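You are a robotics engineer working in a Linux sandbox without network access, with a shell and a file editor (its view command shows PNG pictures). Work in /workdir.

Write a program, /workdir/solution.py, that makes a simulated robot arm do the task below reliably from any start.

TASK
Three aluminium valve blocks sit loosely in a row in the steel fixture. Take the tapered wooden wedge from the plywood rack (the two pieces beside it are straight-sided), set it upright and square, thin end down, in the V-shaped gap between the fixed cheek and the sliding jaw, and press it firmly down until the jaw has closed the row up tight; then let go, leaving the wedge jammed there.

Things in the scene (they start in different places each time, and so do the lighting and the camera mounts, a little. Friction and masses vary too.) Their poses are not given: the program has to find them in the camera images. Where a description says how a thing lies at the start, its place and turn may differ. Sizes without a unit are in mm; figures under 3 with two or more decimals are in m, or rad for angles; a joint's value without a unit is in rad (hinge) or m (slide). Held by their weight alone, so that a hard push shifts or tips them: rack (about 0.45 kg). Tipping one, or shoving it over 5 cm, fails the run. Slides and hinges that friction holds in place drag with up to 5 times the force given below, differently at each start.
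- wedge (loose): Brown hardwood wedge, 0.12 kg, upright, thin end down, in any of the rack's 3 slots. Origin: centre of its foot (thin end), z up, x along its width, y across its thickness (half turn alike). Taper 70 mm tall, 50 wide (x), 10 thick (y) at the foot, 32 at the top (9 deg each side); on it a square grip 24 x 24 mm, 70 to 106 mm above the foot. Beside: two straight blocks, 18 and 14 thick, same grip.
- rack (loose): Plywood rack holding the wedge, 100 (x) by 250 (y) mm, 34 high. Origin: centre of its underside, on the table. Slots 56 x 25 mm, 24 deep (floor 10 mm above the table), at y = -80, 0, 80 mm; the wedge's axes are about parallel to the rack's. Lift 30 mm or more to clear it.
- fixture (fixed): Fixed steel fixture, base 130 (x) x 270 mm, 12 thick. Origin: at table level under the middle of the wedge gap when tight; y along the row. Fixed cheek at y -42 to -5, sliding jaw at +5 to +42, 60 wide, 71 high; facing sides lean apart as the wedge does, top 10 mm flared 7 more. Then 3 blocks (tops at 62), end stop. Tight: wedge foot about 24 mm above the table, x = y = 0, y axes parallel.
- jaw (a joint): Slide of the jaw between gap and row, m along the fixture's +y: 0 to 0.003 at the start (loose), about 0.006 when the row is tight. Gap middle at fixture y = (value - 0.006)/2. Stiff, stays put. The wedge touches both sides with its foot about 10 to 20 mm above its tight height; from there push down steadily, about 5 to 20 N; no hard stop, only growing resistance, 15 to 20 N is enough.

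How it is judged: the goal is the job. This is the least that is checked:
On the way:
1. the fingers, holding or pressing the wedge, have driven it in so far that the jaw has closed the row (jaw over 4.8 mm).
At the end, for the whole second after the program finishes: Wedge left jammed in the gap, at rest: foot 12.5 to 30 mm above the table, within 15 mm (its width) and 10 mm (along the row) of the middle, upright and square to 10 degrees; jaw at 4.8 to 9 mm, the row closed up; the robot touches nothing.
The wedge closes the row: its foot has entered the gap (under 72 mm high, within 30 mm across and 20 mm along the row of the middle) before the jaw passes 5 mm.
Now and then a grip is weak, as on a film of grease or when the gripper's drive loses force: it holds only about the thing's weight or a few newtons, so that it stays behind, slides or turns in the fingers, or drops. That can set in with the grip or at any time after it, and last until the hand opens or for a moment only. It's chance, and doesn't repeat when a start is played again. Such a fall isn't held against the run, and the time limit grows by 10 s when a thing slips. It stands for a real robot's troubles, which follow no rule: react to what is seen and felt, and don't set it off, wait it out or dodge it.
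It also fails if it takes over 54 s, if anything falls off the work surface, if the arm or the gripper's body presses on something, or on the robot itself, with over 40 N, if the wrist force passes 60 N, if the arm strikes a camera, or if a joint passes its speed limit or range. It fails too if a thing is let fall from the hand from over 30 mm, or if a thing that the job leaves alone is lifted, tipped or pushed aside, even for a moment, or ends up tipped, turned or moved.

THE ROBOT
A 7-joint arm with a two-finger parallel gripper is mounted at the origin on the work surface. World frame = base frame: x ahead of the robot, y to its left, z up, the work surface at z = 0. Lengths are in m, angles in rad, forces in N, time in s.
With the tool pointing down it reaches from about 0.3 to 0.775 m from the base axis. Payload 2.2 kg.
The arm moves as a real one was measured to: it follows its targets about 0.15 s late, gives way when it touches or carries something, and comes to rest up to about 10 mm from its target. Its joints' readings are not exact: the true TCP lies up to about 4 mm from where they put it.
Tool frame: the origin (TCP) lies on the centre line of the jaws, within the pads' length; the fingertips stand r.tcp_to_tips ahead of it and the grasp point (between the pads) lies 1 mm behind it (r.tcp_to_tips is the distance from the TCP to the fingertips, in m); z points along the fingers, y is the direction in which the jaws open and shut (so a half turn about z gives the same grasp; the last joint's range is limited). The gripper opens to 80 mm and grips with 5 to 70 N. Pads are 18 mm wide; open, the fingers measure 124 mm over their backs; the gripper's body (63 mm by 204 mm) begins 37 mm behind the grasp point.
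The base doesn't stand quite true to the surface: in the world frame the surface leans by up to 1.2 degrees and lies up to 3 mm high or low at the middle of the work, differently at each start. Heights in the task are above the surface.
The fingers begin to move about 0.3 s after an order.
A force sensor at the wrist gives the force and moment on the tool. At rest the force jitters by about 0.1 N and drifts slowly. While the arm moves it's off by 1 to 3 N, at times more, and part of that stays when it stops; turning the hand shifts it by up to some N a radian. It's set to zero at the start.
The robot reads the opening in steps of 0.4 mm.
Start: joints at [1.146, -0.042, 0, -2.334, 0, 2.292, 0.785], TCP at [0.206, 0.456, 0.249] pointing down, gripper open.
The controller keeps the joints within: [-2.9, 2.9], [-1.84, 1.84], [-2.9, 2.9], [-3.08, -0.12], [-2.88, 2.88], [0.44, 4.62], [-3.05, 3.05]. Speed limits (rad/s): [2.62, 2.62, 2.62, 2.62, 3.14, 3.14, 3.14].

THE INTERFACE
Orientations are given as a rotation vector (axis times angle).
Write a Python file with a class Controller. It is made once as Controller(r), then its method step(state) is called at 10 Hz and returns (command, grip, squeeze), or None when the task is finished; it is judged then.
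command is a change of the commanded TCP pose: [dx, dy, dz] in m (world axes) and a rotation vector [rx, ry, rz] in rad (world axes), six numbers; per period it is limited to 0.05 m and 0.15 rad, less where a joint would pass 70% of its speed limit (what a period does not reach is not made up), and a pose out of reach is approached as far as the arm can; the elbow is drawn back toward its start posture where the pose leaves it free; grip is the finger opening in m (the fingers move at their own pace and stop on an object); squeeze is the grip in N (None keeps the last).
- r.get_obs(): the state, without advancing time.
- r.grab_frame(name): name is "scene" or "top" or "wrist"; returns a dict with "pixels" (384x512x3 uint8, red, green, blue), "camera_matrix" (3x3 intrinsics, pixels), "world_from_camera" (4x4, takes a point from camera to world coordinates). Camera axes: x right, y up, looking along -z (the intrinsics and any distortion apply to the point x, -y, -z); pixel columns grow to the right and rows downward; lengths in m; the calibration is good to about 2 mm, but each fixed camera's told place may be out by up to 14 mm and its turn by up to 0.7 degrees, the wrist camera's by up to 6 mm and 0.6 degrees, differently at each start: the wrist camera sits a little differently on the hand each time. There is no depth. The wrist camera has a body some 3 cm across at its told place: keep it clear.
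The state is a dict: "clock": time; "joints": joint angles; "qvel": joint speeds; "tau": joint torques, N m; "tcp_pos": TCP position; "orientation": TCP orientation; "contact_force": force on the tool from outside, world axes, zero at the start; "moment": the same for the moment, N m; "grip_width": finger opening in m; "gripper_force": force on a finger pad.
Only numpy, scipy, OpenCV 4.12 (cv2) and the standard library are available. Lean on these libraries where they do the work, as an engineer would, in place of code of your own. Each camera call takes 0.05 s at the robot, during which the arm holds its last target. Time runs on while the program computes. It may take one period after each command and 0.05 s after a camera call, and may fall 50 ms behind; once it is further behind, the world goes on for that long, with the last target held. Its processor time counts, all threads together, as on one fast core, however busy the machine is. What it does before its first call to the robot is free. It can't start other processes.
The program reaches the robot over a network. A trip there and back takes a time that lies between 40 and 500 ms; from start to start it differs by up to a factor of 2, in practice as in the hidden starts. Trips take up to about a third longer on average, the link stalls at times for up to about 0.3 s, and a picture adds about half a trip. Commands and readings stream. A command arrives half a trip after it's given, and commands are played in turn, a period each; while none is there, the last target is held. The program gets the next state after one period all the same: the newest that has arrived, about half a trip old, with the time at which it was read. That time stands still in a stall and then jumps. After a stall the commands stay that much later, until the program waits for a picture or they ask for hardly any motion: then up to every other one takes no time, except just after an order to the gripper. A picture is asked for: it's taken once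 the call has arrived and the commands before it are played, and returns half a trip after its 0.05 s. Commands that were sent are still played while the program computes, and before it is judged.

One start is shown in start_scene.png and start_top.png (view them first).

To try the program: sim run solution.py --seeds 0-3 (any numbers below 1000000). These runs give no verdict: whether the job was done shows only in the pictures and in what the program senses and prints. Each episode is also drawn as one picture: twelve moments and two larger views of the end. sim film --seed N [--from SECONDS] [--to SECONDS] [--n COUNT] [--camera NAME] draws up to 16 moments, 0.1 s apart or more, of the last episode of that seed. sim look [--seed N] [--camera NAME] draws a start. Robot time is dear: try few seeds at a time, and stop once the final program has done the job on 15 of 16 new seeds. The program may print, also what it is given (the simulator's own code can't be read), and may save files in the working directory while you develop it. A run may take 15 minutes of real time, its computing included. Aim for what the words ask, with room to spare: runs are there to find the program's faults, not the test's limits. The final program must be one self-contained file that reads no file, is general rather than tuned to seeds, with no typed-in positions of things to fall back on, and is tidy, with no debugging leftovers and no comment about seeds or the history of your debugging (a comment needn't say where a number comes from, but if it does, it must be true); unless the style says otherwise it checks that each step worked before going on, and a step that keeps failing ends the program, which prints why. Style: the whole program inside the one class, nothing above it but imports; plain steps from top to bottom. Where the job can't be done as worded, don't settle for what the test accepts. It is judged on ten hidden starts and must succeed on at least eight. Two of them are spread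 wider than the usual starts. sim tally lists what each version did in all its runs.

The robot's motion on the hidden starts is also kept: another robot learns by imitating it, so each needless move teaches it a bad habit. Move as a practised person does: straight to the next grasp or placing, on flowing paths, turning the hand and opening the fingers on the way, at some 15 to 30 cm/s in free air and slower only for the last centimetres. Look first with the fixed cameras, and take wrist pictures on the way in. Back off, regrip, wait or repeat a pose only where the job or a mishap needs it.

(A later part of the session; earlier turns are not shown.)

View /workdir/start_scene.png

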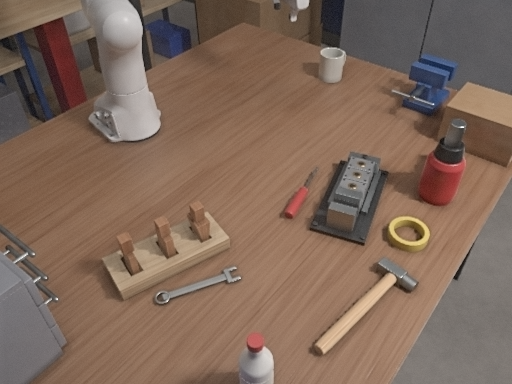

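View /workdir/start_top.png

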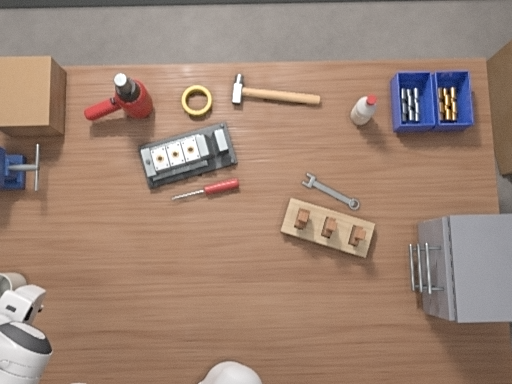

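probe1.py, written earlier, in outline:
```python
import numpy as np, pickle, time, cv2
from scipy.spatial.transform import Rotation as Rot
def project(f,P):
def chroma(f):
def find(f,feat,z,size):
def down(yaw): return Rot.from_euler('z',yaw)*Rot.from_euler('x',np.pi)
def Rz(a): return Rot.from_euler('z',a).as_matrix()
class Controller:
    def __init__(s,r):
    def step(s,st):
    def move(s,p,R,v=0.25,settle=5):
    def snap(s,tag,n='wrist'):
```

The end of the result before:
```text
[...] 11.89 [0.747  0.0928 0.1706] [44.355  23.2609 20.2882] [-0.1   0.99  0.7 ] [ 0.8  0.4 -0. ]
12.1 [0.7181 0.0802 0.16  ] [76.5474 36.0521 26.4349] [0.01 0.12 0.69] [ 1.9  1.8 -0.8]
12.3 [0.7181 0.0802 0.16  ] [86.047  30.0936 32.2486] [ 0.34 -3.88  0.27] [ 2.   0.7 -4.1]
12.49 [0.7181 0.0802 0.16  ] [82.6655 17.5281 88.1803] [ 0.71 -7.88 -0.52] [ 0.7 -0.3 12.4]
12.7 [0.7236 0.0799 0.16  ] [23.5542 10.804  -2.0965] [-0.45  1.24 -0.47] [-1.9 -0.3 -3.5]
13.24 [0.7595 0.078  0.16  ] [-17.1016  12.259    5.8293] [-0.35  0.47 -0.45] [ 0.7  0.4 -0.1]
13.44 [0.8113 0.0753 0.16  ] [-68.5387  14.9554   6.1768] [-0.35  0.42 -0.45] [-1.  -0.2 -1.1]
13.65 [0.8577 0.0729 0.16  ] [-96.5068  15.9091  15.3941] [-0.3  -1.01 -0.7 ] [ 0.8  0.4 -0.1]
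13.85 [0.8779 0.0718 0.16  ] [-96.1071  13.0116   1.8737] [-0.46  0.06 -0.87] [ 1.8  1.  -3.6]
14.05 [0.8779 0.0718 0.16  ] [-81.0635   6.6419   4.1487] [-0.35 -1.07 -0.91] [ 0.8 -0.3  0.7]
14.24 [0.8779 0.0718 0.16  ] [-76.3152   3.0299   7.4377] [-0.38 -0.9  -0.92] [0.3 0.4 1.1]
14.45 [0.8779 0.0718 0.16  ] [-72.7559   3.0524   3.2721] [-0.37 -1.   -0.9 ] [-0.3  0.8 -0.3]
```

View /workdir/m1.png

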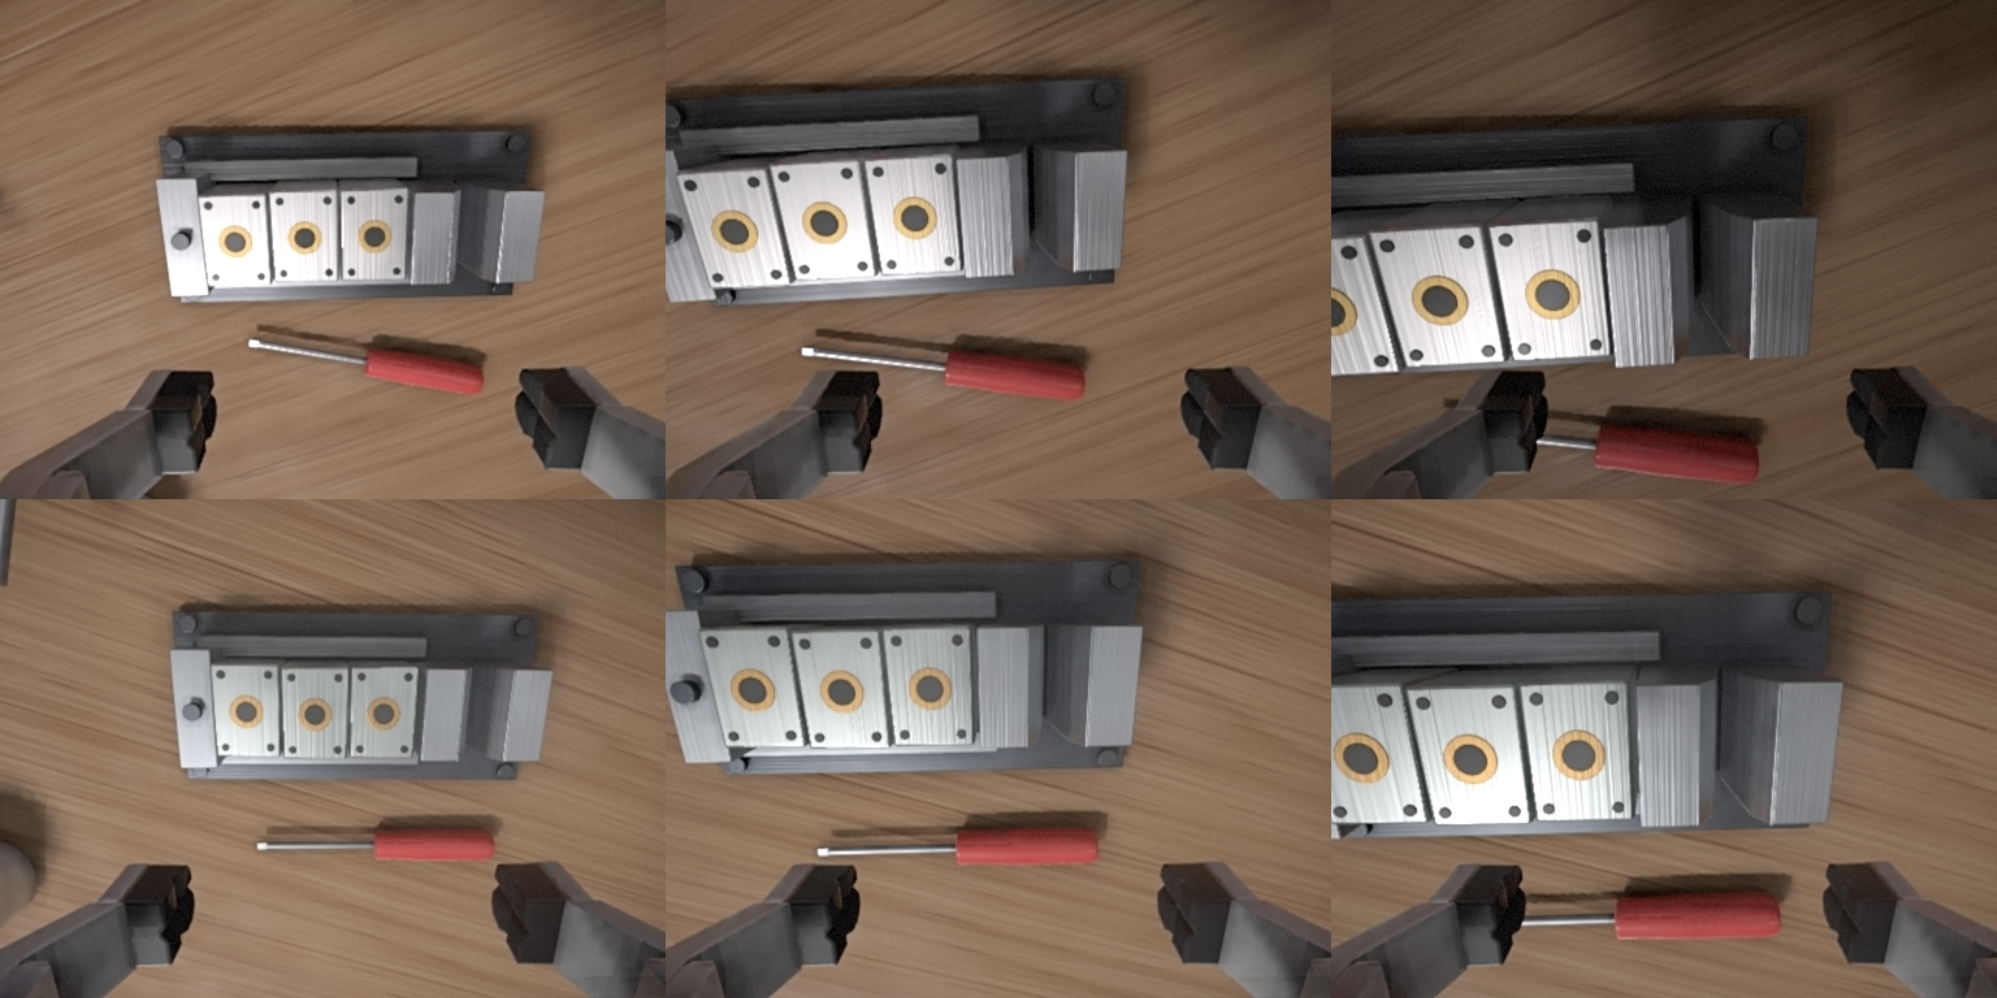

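```bash
cd /workdir; cat > t1.py <<'E'
import cv2,numpy as np,pickle,glob,time
from probe1 import *
def find(f,feat,z,size,holes):
    s=0.005
    xs=np.arange(0.1,0.98,s);ys=np.arange(-0.7,0.7,s)
    X,Y=np.meshgrid(xs,ys,indexing='ij')
    uv=project(f,np.dstack([X,Y,X*0+z])).astype(np.float32)
    m=cv2.remap(feat.astype(np.float32),uv,None,cv2.INTER_LINEAR)
    g=np.arange(-34,35)*s
    gx,gy=np.meshgrid(g,g,indexing='ij')
    best=(-9,);res=[]
    for a in np.radians(np.arange(-90,90,5)):
        u=gx*np.cos(a)+gy*np.sin(a);v=-gx*np.sin(a)+gy*np.cos(a)
        d=np.maximum(abs(u)-size[0]/2,abs(v)-size[1]/2)
        i=(d<0);o=(d>0)&(d<0.02)
        for h in holes:
            q=(abs(u)<0.025)&(abs(v-h)<0.014); i&=~q; o|=q
        k=(i/i.sum()-o/o.sum()).astype(np.float32)
        r=cv2.filter2D(m,-1,k);r[np.hypot(X,Y)>0.82]=0
        j=np.unravel_index(r.argmax(),r.shape)
        res.append(r)
        if r[j]>best[0]: best=(r[j],xs[j[0]],ys[j[1]],a)
    r=np.max(res,0);r[np.hypot(X-best[1],Y-best[2])<0.12]=0
    return best+(r.max(),)
def rackf(rg,gb): return np.clip((gb-rg)/0.07,-0.5,1)*(gb<0.14)*(gb+rg>-0.25)
if __name__=='__main__':
  for F in sorted(glob.glob('data/s_*')):
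    D=pickle.load(open(F,'rb'));o=[]
    for n in('top','scene'):
        f=D[n];t=time.process_time()
        rg,gb=chroma(f)
        o+=[np.round(find(f,rackf(rg,gb),0.034,(0.1,0.25),(-.08,0,.08)),3),np.round(find(f,np.clip(-(rg+gb)/0.35,0,1),0.012,(0.13,0.27),()),3)]
    print(o[0],o[2],o[1],round(time.process_time()-t,2))
E
python3 t1.py
```

```text
[ 0.607  0.565 -0.33   0.436  0.281] [ 0.341  0.58  -0.345  0.436  0.23 ] [0.855 0.535 0.325 0.349 0.599] 1.53
[ 0.548  0.395 -0.17   0.349  0.218] [ 0.276  0.415 -0.22   0.262  0.207] [ 0.817  0.515  0.25  -0.349  0.565] 1.54
[ 0.646  0.655 -0.31   0.175  0.233] [ 0.451  0.655 -0.295  0.175  0.206] [0.809 0.555 0.09  0.    0.654] 1.6
[ 0.646  0.585 -0.265  0.436  0.284] [ 0.549  0.59  -0.27   0.436  0.298] [ 0.795  0.555  0.33  -0.175  0.484] 1.63
[ 0.691  0.67  -0.145  0.     0.238] [ 0.387  0.685 -0.14   0.     0.235] [ 0.83   0.605  0.265 -0.262  0.687] 1.58
[ 0.619  0.475 -0.29  -0.698  0.242] [ 0.482  0.46  -0.285 -0.611  0.319] [ 0.776  0.575  0.155 -0.262  0.52 ] 1.64
[ 0.613  0.43  -0.215  0.175  0.241] [ 0.405  0.435 -0.205  0.     0.195] [0.853 0.415 0.21  0.    0.57 ] 1.55
[ 0.561  0.48  -0.325 -0.436  0.233] [ 0.497  0.505 -0.32  -0.436  0.187] [0.854 0.49  0.25  0.175 0.637] 1.61
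[ 0.714  0.5   -0.155 -0.175  0.333] [ 0.407  0.51  -0.145  0.     0.302] [ 0.803  0.58   0.125 -0.175  0.59 ] 1.65
[ 0.602  0.59  -0.255 -0.175  0.25 ] [ 0.502  0.58  -0.25   0.     0.221] [0.842 0.635 0.205 0.175 0.495] 1.62
[ 0.498  0.4   -0.135  0.     0.246] [ 0.324  0.425 -0.145 -0.087  0.208] [ 0.857  0.565  0.205 -0.349  0.531] 1.69
[ 0.687  0.615 -0.2   -0.175  0.232] [ 0.466  0.64  -0.215 -0.175  0.245] [ 0.839  0.61   0.2   -0.262  0.625] 1.73
[ 0.651  0.585 -0.34  -0.349  0.289] [ 0.538  0.6   -0.33  -0.349  0.234] [ 0.816  0.66   0.275 -0.262  0.459] 1.61
[ 0.125  0.105  0.315 -1.571  0.124] [0.263 0.765 0.    0.    0.182] [ 0.675  0.545  0.25  -0.175  0.473] 1.56
```

```bash
cd /workdir; python3 -c "
from t1 import *
o=[]
for F in sorted(glob.glob('data/s_*'))[-2:]:
  D=pickle.load(open(F,'rb'))
  for n in ('top','scene'):
    f=D[n];rg,gb=chroma(f)
    o.append(np.vstack([f['pixels'][...,::-1],np.clip(np.dstack([128-gb*400,128-rg*500,128+rg*500]),0,255).astype(np.uint8)]))
cv2.imwrite('m1.png',np.hstack(o))
"
```

View /workdir/m1.png

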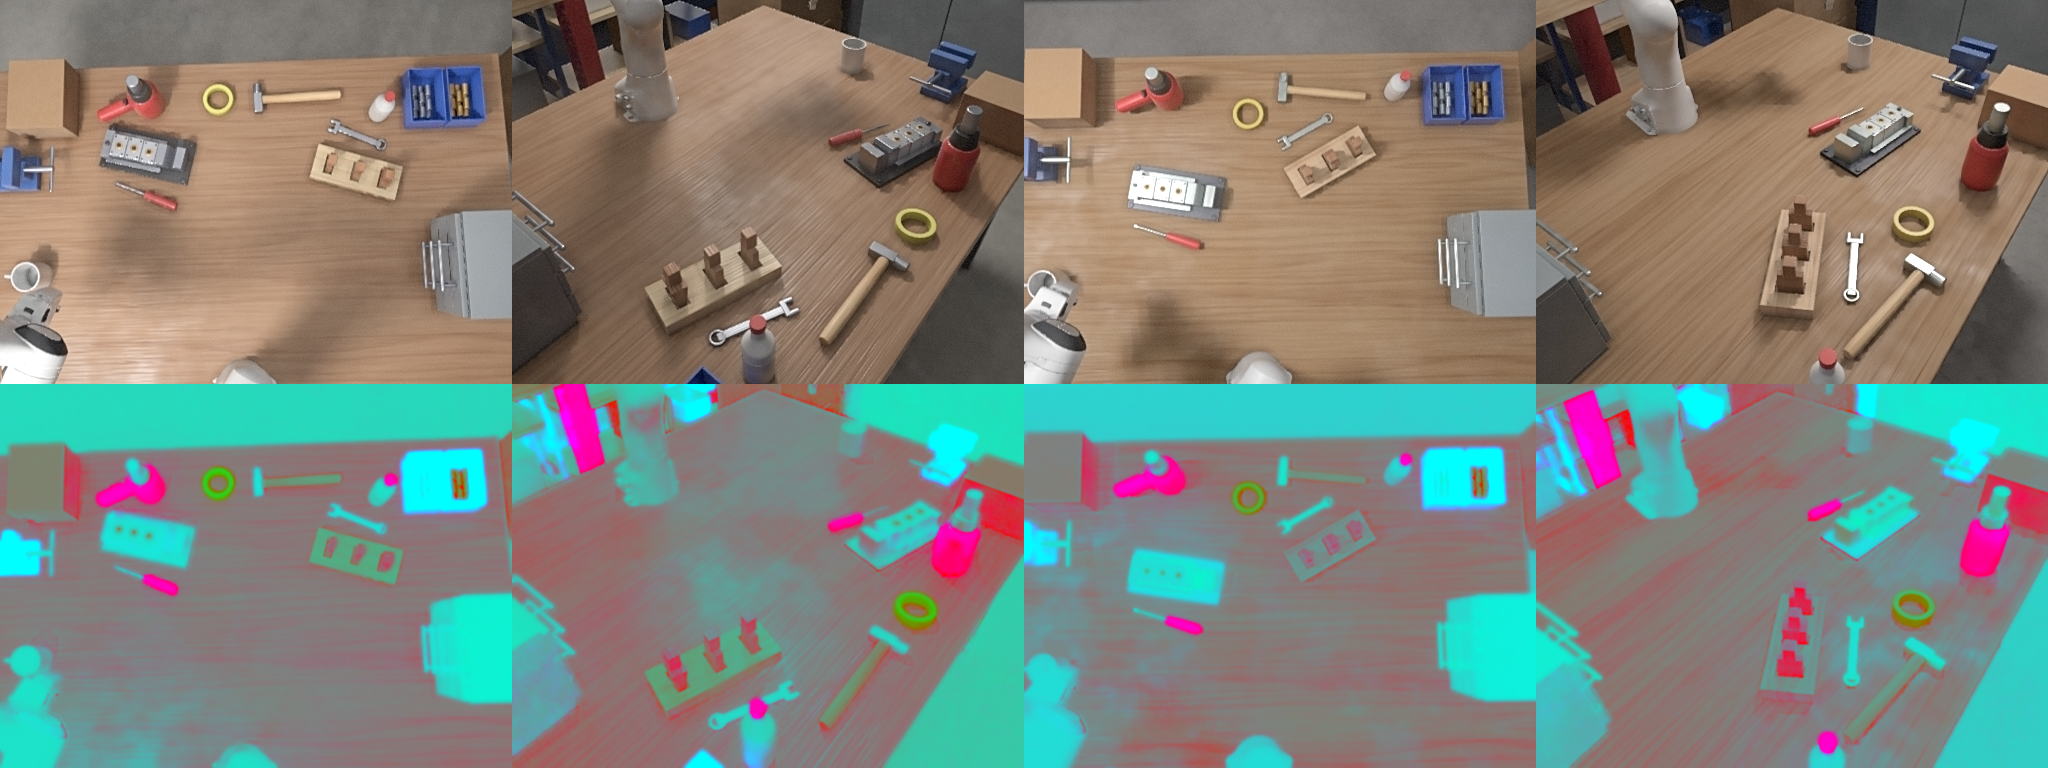

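```bash
cd /workdir; mkdir -p looks; for s in $(seq 14 53); do p=$(sim look --seed $s --camera top | cut -d' ' -f2); mv $p looks/top_$s.png; done; python3 -c "
import cv2,numpy as np
im=[cv2.imread(f'looks/top_{i}.png')[50:310,50:450] for i in range(14,54)]
cv2.imwrite('m1.png',np.vstack([np.hstack(im[i:i+5]) for i in range(0,40,5)]))
"
```

View /workdir/m1.png

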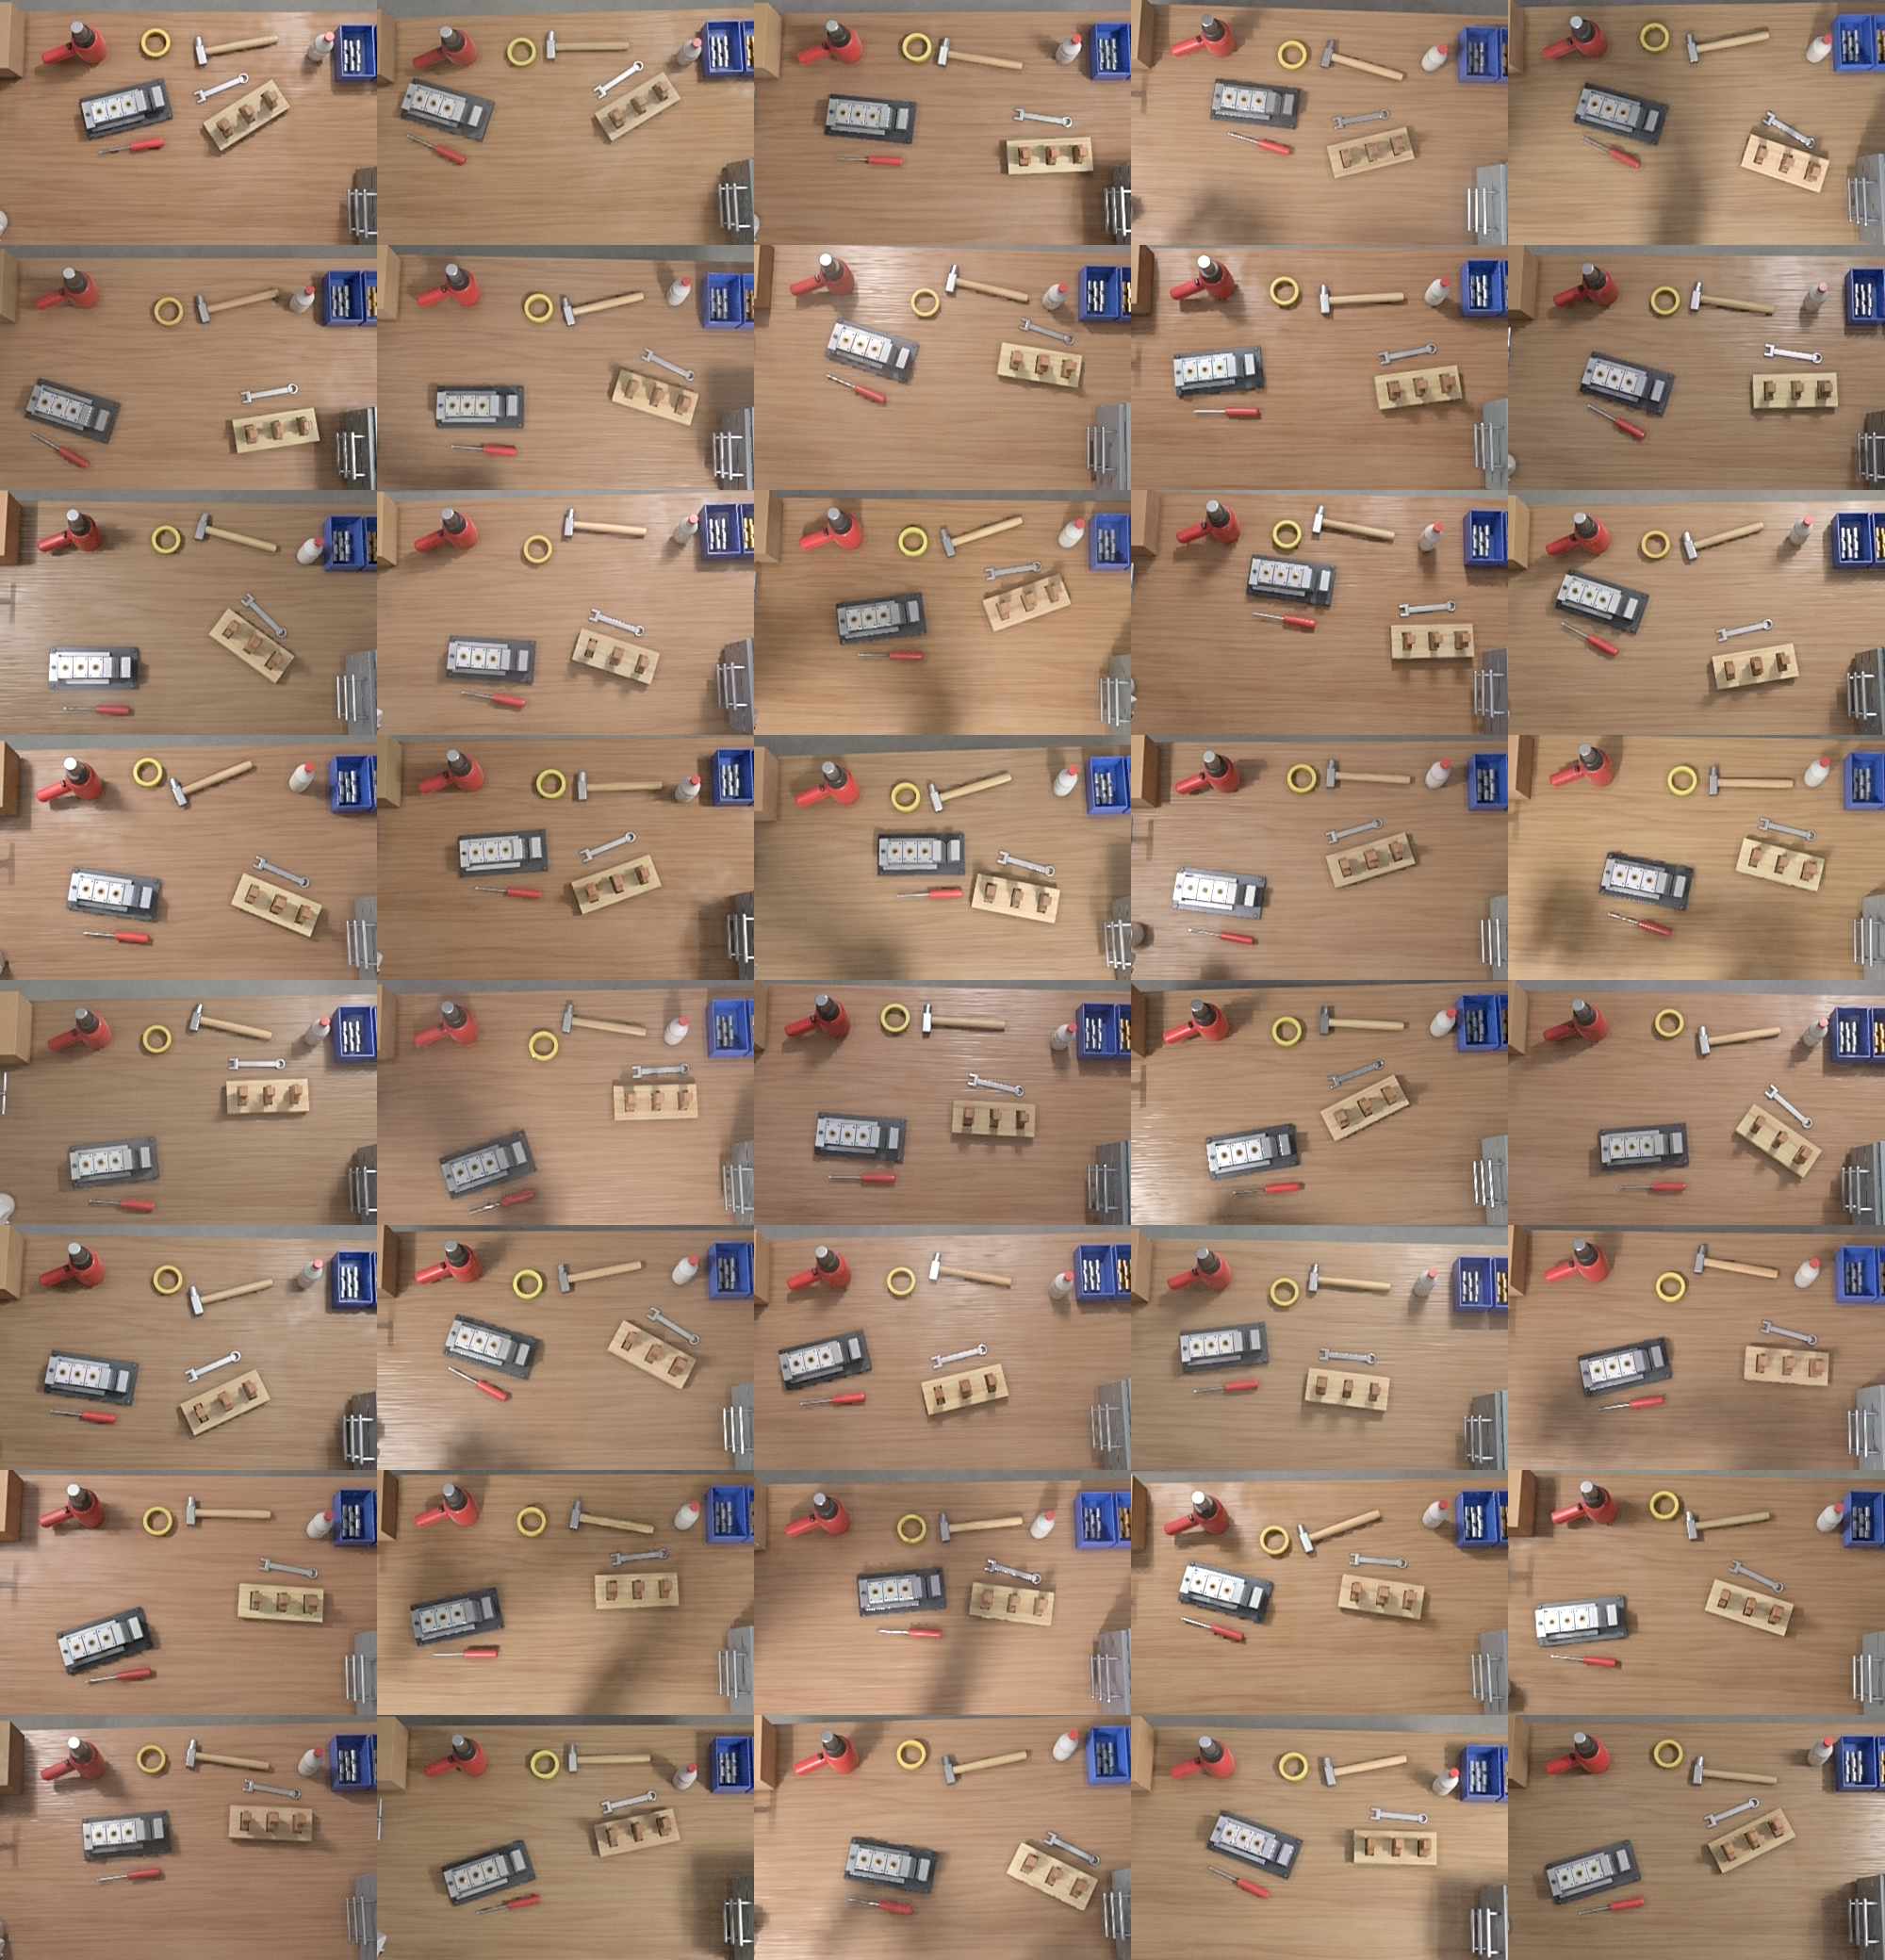

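```bash
cd /workdir; python3 -c "
from t1 import *
o=[]
for F in sorted(glob.glob('data/s_*')):
  D=pickle.load(open(F,'rb'))
  p=D['wrist']['pixels'][255:384,:,::-1]
  o.append(cv2.resize(np.hstack([p[:,70:200],p[:,350:480]]),None,fx=2.5,fy=2.5,interpolation=cv2.INTER_CUBIC))
o.append(o[0]*0)
cv2.imwrite('m1.png',np.vstack([np.hstack(o[i:i+3]) for i in range(0,15,3)]))
st=D['st'];T=np.eye(4);T[:3,:3]=Rot.from_rotvec(st['orientation']).as_matrix();T[:3,3]=st['tcp_pos']
print((np.linalg.inv(T)@D['wrist']['world_from_camera']).round(4))
for f in sorted(glob.glob('data/v_*')):
  log,fr,info=pickle.load(open(f,'rb'))
  for tag,f,st in fr[2:6]:
    T[:3,:3]=Rot.from_rotvec(st['orientation']).as_matrix();T[:3,3]=st['tcp_pos']
    print((np.linalg.inv(T)@f['world_from_camera'])[:3,3].round(4))
"
```

View /workdir/m1.png

```text
[[-1.100e-03  9.517e-01  3.069e-01  6.570e-02]
 [ 1.000e+00  1.100e-03  1.000e-04 -5.100e-03]
 [-3.000e-04  3.069e-01 -9.517e-01 -8.310e-02]
 [ 0.000e+00  0.000e+00  0.000e+00  1.000e+00]]
[ 0.0657 -0.0051 -0.0831]
[ 0.0653 -0.0054 -0.0832]
[ 0.0655 -0.0059 -0.0836]
[ 0.0656 -0.0053 -0.0832]
[ 0.0657 -0.0051 -0.0831]
[ 0.0655 -0.0056 -0.0832]
[ 0.0655 -0.0066 -0.0832]
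[ 0.0657 -0.0051 -0.0832]
```

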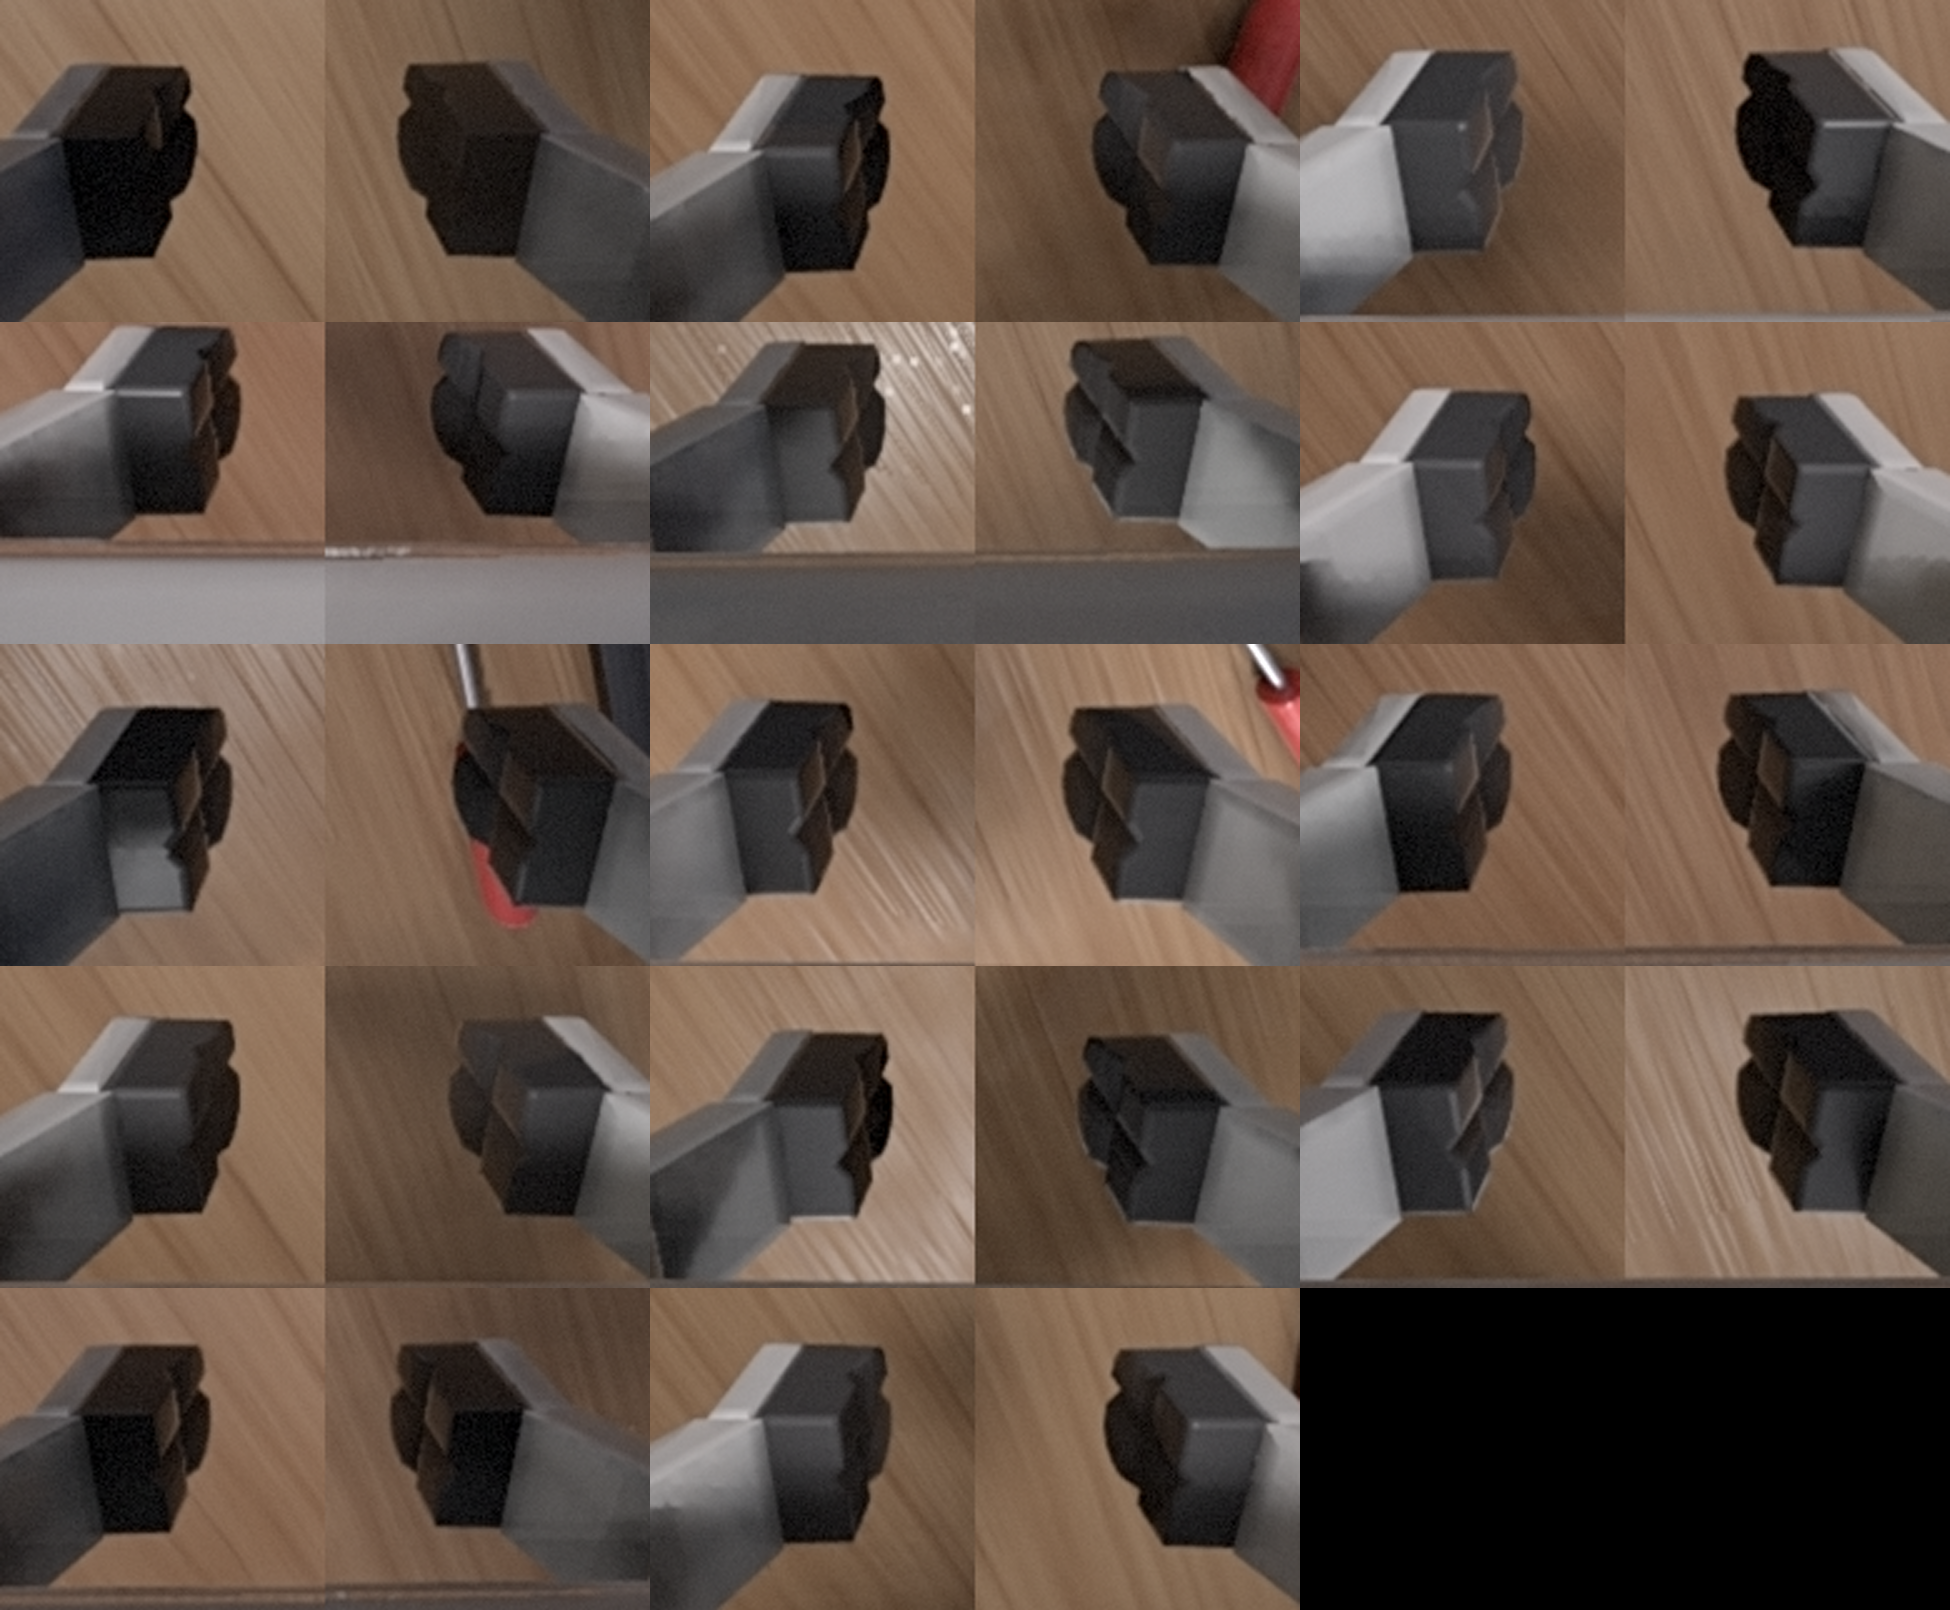

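```bash
cd /workdir; cat > t2.py <<'E'
import cv2,numpy as np,pickle,glob,time
from probe1 import project,Rz
def feats(f):
    L=np.log(cv2.GaussianBlur(f['pixels'].astype(np.float32),(0,0),0.7)+10)
    rg=L[...,0]-L[...,1]; gb=L[...,1]-L[...,2]
    return L[...,1],rg,gb
def find(f,feat,z,size,holes):
    s=0.005;n=260
    g=(np.arange(n)-n/2)*s
    U,V=np.meshgrid(g,g,indexing='ij')
    c=np.array([0.5,0.])
    uv=project(f,np.dstack([U+c[0],V+c[1],U*0+z])).astype(np.float32)
    m=cv2.remap(feat.astype(np.float32),uv,None,cv2.INTER_LINEAR,borderMode=cv2.BORDER_REPLICATE)
    best=[]
    for a in np.radians(np.arange(-90,90,4)):
        X=(U*np.cos(a)-V*np.sin(a)).astype(np.float32);Y=(U*np.sin(a)+V*np.cos(a)).astype(np.float32)
        t=cv2.remap(m,Y/s+n/2,X/s+n/2,cv2.INTER_LINEAR)
        def mean(x,y,w,l): return np.roll(cv2.blur(t,(int(l/s)|1,int(w/s)|1)),(-round(x/s),-round(y/s)),(0,1))
        w,l=size
        steps=[mean(k*(w/2-.01),0,.015,l)-mean(k*(w/2+.01),0,.015,l) for k in(-1,1)]
        steps+=[mean(0,k*(l/2-.01),w,.015)-mean(0,k*(l/2+.01),w,.015) for k in(-1,1)]
        steps+=[(mean(.04,y,.015,.03)+mean(-.04,y,.015,.03))/2-mean(0,y,.04,.025) for y in holes]
        r=np.min(steps,0)+0.3*np.mean(steps,0)
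        r[np.hypot(X+c[0],Y+c[1])>0.82]=-1
        j=np.unravel_index(r.argmax(),r.shape)
        best.append((r[j],X[j]+c[0],Y[j]+c[1],a))
    best=np.array(best);b=best[best[:,0].argmax()]
    return np.r_[b,best[np.hypot(*(best[:,1:3]-b[1:3]).T)>0.1,0].max()]
def both(f):
    L,rg,gb=feats(f)
    return find(f,L-4*rg*(gb>0.4*np.median(gb))-4*np.median(rg)*(gb<=0.4*np.median(gb)),0.034,(0.1,0.25),(-.08,0,.08)),find(f,np.clip(1-(rg+gb)/np.median(rg+gb),0,1),0.012,(0.13,0.27),())
if __name__=='__main__':
  fs=[pickle.load(open(F,'rb'))['top'] for F in sorted(glob.glob('data/s_*'))]
  fs+=[dict(fs[0],pixels=cv2.imread(f'looks/top_{i}.png')[...,::-1].copy()) for i in range(14,54)]
  o=[]
  for f in fs:
    t=time.process_time();a,b=both(f)
    print(a.round(3),b.round(3),round(time.process_time()-t,2))
    im=f['pixels'][...,::-1].copy()
    for q,z,(w,l) in((a,.034,(.05,.125)),(b,.012,(.065,.135))):
        P=np.array([[w,l,z],[-w,l,z],[-w,-l,z],[w,-l,z]])@Rz(q[3]).T+[q[1],q[2],0]
        cv2.polylines(im,[project(f,P).round().astype(np.int32)],True,(0,255,0))
    o.append(im[80:300,60:420])
  cv2.imwrite('m1.png',np.vstack([np.hstack(o[i:i+6]) for i in range(0,54,6)]))
E
python3 t2.py
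```

View /workdir/m1.png

```text
[ 1.042  0.56  -0.321  0.384  0.538] [1.052 0.537 0.322 0.314 0.541] 0.96
[ 0.818  0.396 -0.165  0.314  0.548] [ 0.93   0.509  0.25  -0.384  0.512] 0.94
[ 0.857  0.65  -0.304  0.175  0.532] [0.977 0.557 0.092 0.035 0.384] 0.9
[ 0.955  0.585 -0.265  0.454  0.534] [ 0.891  0.558  0.33  -0.175  0.471] 0.94
[ 0.63   0.661 -0.144  0.105  0.575] [ 0.988  0.607  0.265 -0.314  0.398] 0.93
[ 0.803  0.471 -0.288 -0.663  0.606] [ 0.956  0.576  0.154 -0.314  0.467] 0.88
[ 0.712  0.427 -0.214  0.105  0.573] [ 0.837  0.416  0.21  -0.105  0.409] 0.91
[ 0.712  0.478 -0.32  -0.384  0.62 ] [1.01  0.491 0.252 0.175 0.658] 0.88
[ 0.843  0.498 -0.157 -0.175  0.513] [ 0.971  0.583  0.127 -0.175  0.409] 1.0
[ 0.92   0.588 -0.249 -0.175  0.55 ] [0.988 0.636 0.207 0.175 0.471] 0.96
[ 0.817  0.4   -0.134  0.035  0.584] [ 1.002  0.566  0.204 -0.314  0.433] 0.89
[ 0.845  0.617 -0.198 -0.175  0.578] [ 1.016  0.607  0.2   -0.244  0.384] 0.9
[ 0.927  0.585 -0.338 -0.314  0.561] [ 0.88   0.661  0.274 -0.244  0.488] 0.86
[0.6   0.031 0.669 1.501 0.598] [ 0.841  0.549  0.25  -0.175  0.49 ] 0.86
[ 0.851  0.591 -0.234  0.593  0.51 ] [0.977 0.61  0.136 0.244 0.43 ] 0.87
[ 0.663  0.619 -0.275  0.593  0.541] [ 0.869  0.605  0.308 -0.314  0.379] 0.95
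[ 0.977  0.473 -0.381  0.035  0.558] [ 0.975  0.577  0.163 -0.105  0.443] 0.98
[ 0.573  0.48  -0.211  0.244  0.544] [ 0.746  0.626  0.143 -0.105  0.468] 1.01
[ 0.753  0.447 -0.325 -0.314  0.57 ] [ 0.977  0.591  0.178 -0.244  0.436] 0.95
[ 1.001  0.384 -0.32   0.175  0.582] [ 0.777  0.433  0.295 -0.314  0.413] 0.88
[ 0.601  0.477 -0.329 -0.314  0.543] [0.845 0.443 0.203 0.035 0.365] 0.9
[ 0.924  0.581 -0.349 -0.175  0.477] [ 0.719  0.622  0.165 -0.314  0.561] 0.92
[ 0.968  0.512 -0.353  0.175  0.499] [1.007 0.554 0.252 0.105 0.479] 0.98
[ 1.025  0.502 -0.355  0.035  0.466] [ 1.006  0.518  0.155 -0.244  0.371] 1.0
[ 0.686  0.472 -0.247 -0.593  0.521] [0.82  0.397 0.227 0.035 0.466] 0.88
[ 0.627  0.437 -0.211 -0.314  0.517] [ 0.872  0.426  0.168 -0.035  0.389] 0.88
[ 0.673  0.603 -0.309  0.384  0.54 ] [0.852 0.548 0.13  0.175 0.35 ] 0.97
[ 0.916  0.489 -0.396  0.035  0.505] [ 0.856  0.669  0.032 -0.105  0.414] 1.03
[ 0.731  0.404 -0.235  0.175  0.538] [ 0.909  0.598  0.236 -0.314  0.382] 0.93
[ 1.063  0.429 -0.322 -0.384  0.517] [ 0.983  0.453  0.171 -0.105  0.39 ] 0.9
[ 0.905  0.488 -0.21   0.384  0.547] [0.883 0.581 0.134 0.105 0.379] 0.86
[ 0.771  0.446 -0.28  -0.175  0.531] [0.936 0.575 0.008 0.035 0.369] 0.88
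[ 0.725  0.562 -0.206  0.314  0.527] [ 0.835  0.455  0.246 -0.105  0.327] 0.94
[ 0.95   0.546 -0.31  -0.244  0.56 ] [ 0.979  0.492  0.098 -0.175  0.377] 0.89
[ 0.548  0.59  -0.297  0.035  0.492] [0.819 0.384 0.167 0.175 0.453] 0.89
[ 0.581  0.571 -0.328  0.035  0.569] [0.873 0.375 0.176 0.384 0.333] 0.93
[ 0.592  0.523 -0.211 -0.035  0.487] [ 1.008  0.462  0.191 -0.035  0.447] 1.01
[ 0.783  0.554 -0.191  0.454  0.537] [0.966 0.418 0.148 0.175 0.46 ] 0.96
[ 0.805  0.458 -0.303 -0.593  0.553] [0.857 0.429 0.103 0.105 0.437] 0.94
[ 0.642  0.404 -0.169  0.454  0.563] [ 1.044  0.471  0.239 -0.175  0.383] 0.89
[ 0.748  0.548 -0.317 -0.524  0.51 ] [ 0.893  0.567  0.173 -0.314  0.393] 0.97
[ 0.753  0.443 -0.122  0.244  0.465] [0.864 0.523 0.3   0.244 0.408] 0.97
[ 0.644  0.445 -0.14  -0.105  0.568] [0.877 0.565 0.235 0.175 0.481] 0.97
[ 0.834  0.516 -0.328 -0.105  0.555] [1.013 0.506 0.161 0.244 0.48 ] 0.93
[ 1.057  0.538 -0.337 -0.035  0.526] [0.942 0.421 0.195 0.314 0.387] 0.91
[ 0.846  0.575 -0.273  0.035  0.575] [0.95  0.488 0.275 0.244 0.45 ] 0.97
[ 0.67   0.532 -0.265 -0.105  0.52 ] [0.893 0.568 0.068 0.105 0.406] 0.93
[ 0.786  0.56  -0.243 -0.105  0.512] [ 1.015  0.568  0.23  -0.244  0.443] 1.05
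[ 1.027  0.524 -0.218 -0.314  0.477] [1.016 0.479 0.294 0.105 0.449] 1.0
[ 0.806  0.614 -0.304 -0.035  0.509] [0.693 0.573 0.135 0.175 0.35 ] 0.95
[0.556 0.081 0.671 1.501 0.55 ] [0.857 0.459 0.176 0.314 0.412] 0.86
[ 0.955  0.457 -0.385 -0.454  0.52 ] [ 1.039  0.482  0.1   -0.175  0.298] 0.87
[ 0.649  0.54  -0.287 -0.035  0.577] [ 0.983  0.546  0.143 -0.314  0.355] 0.83
[0.536 0.101 0.669 1.501 0.529] [0.971 0.459 0.255 0.314 0.38 ] 0.82
```

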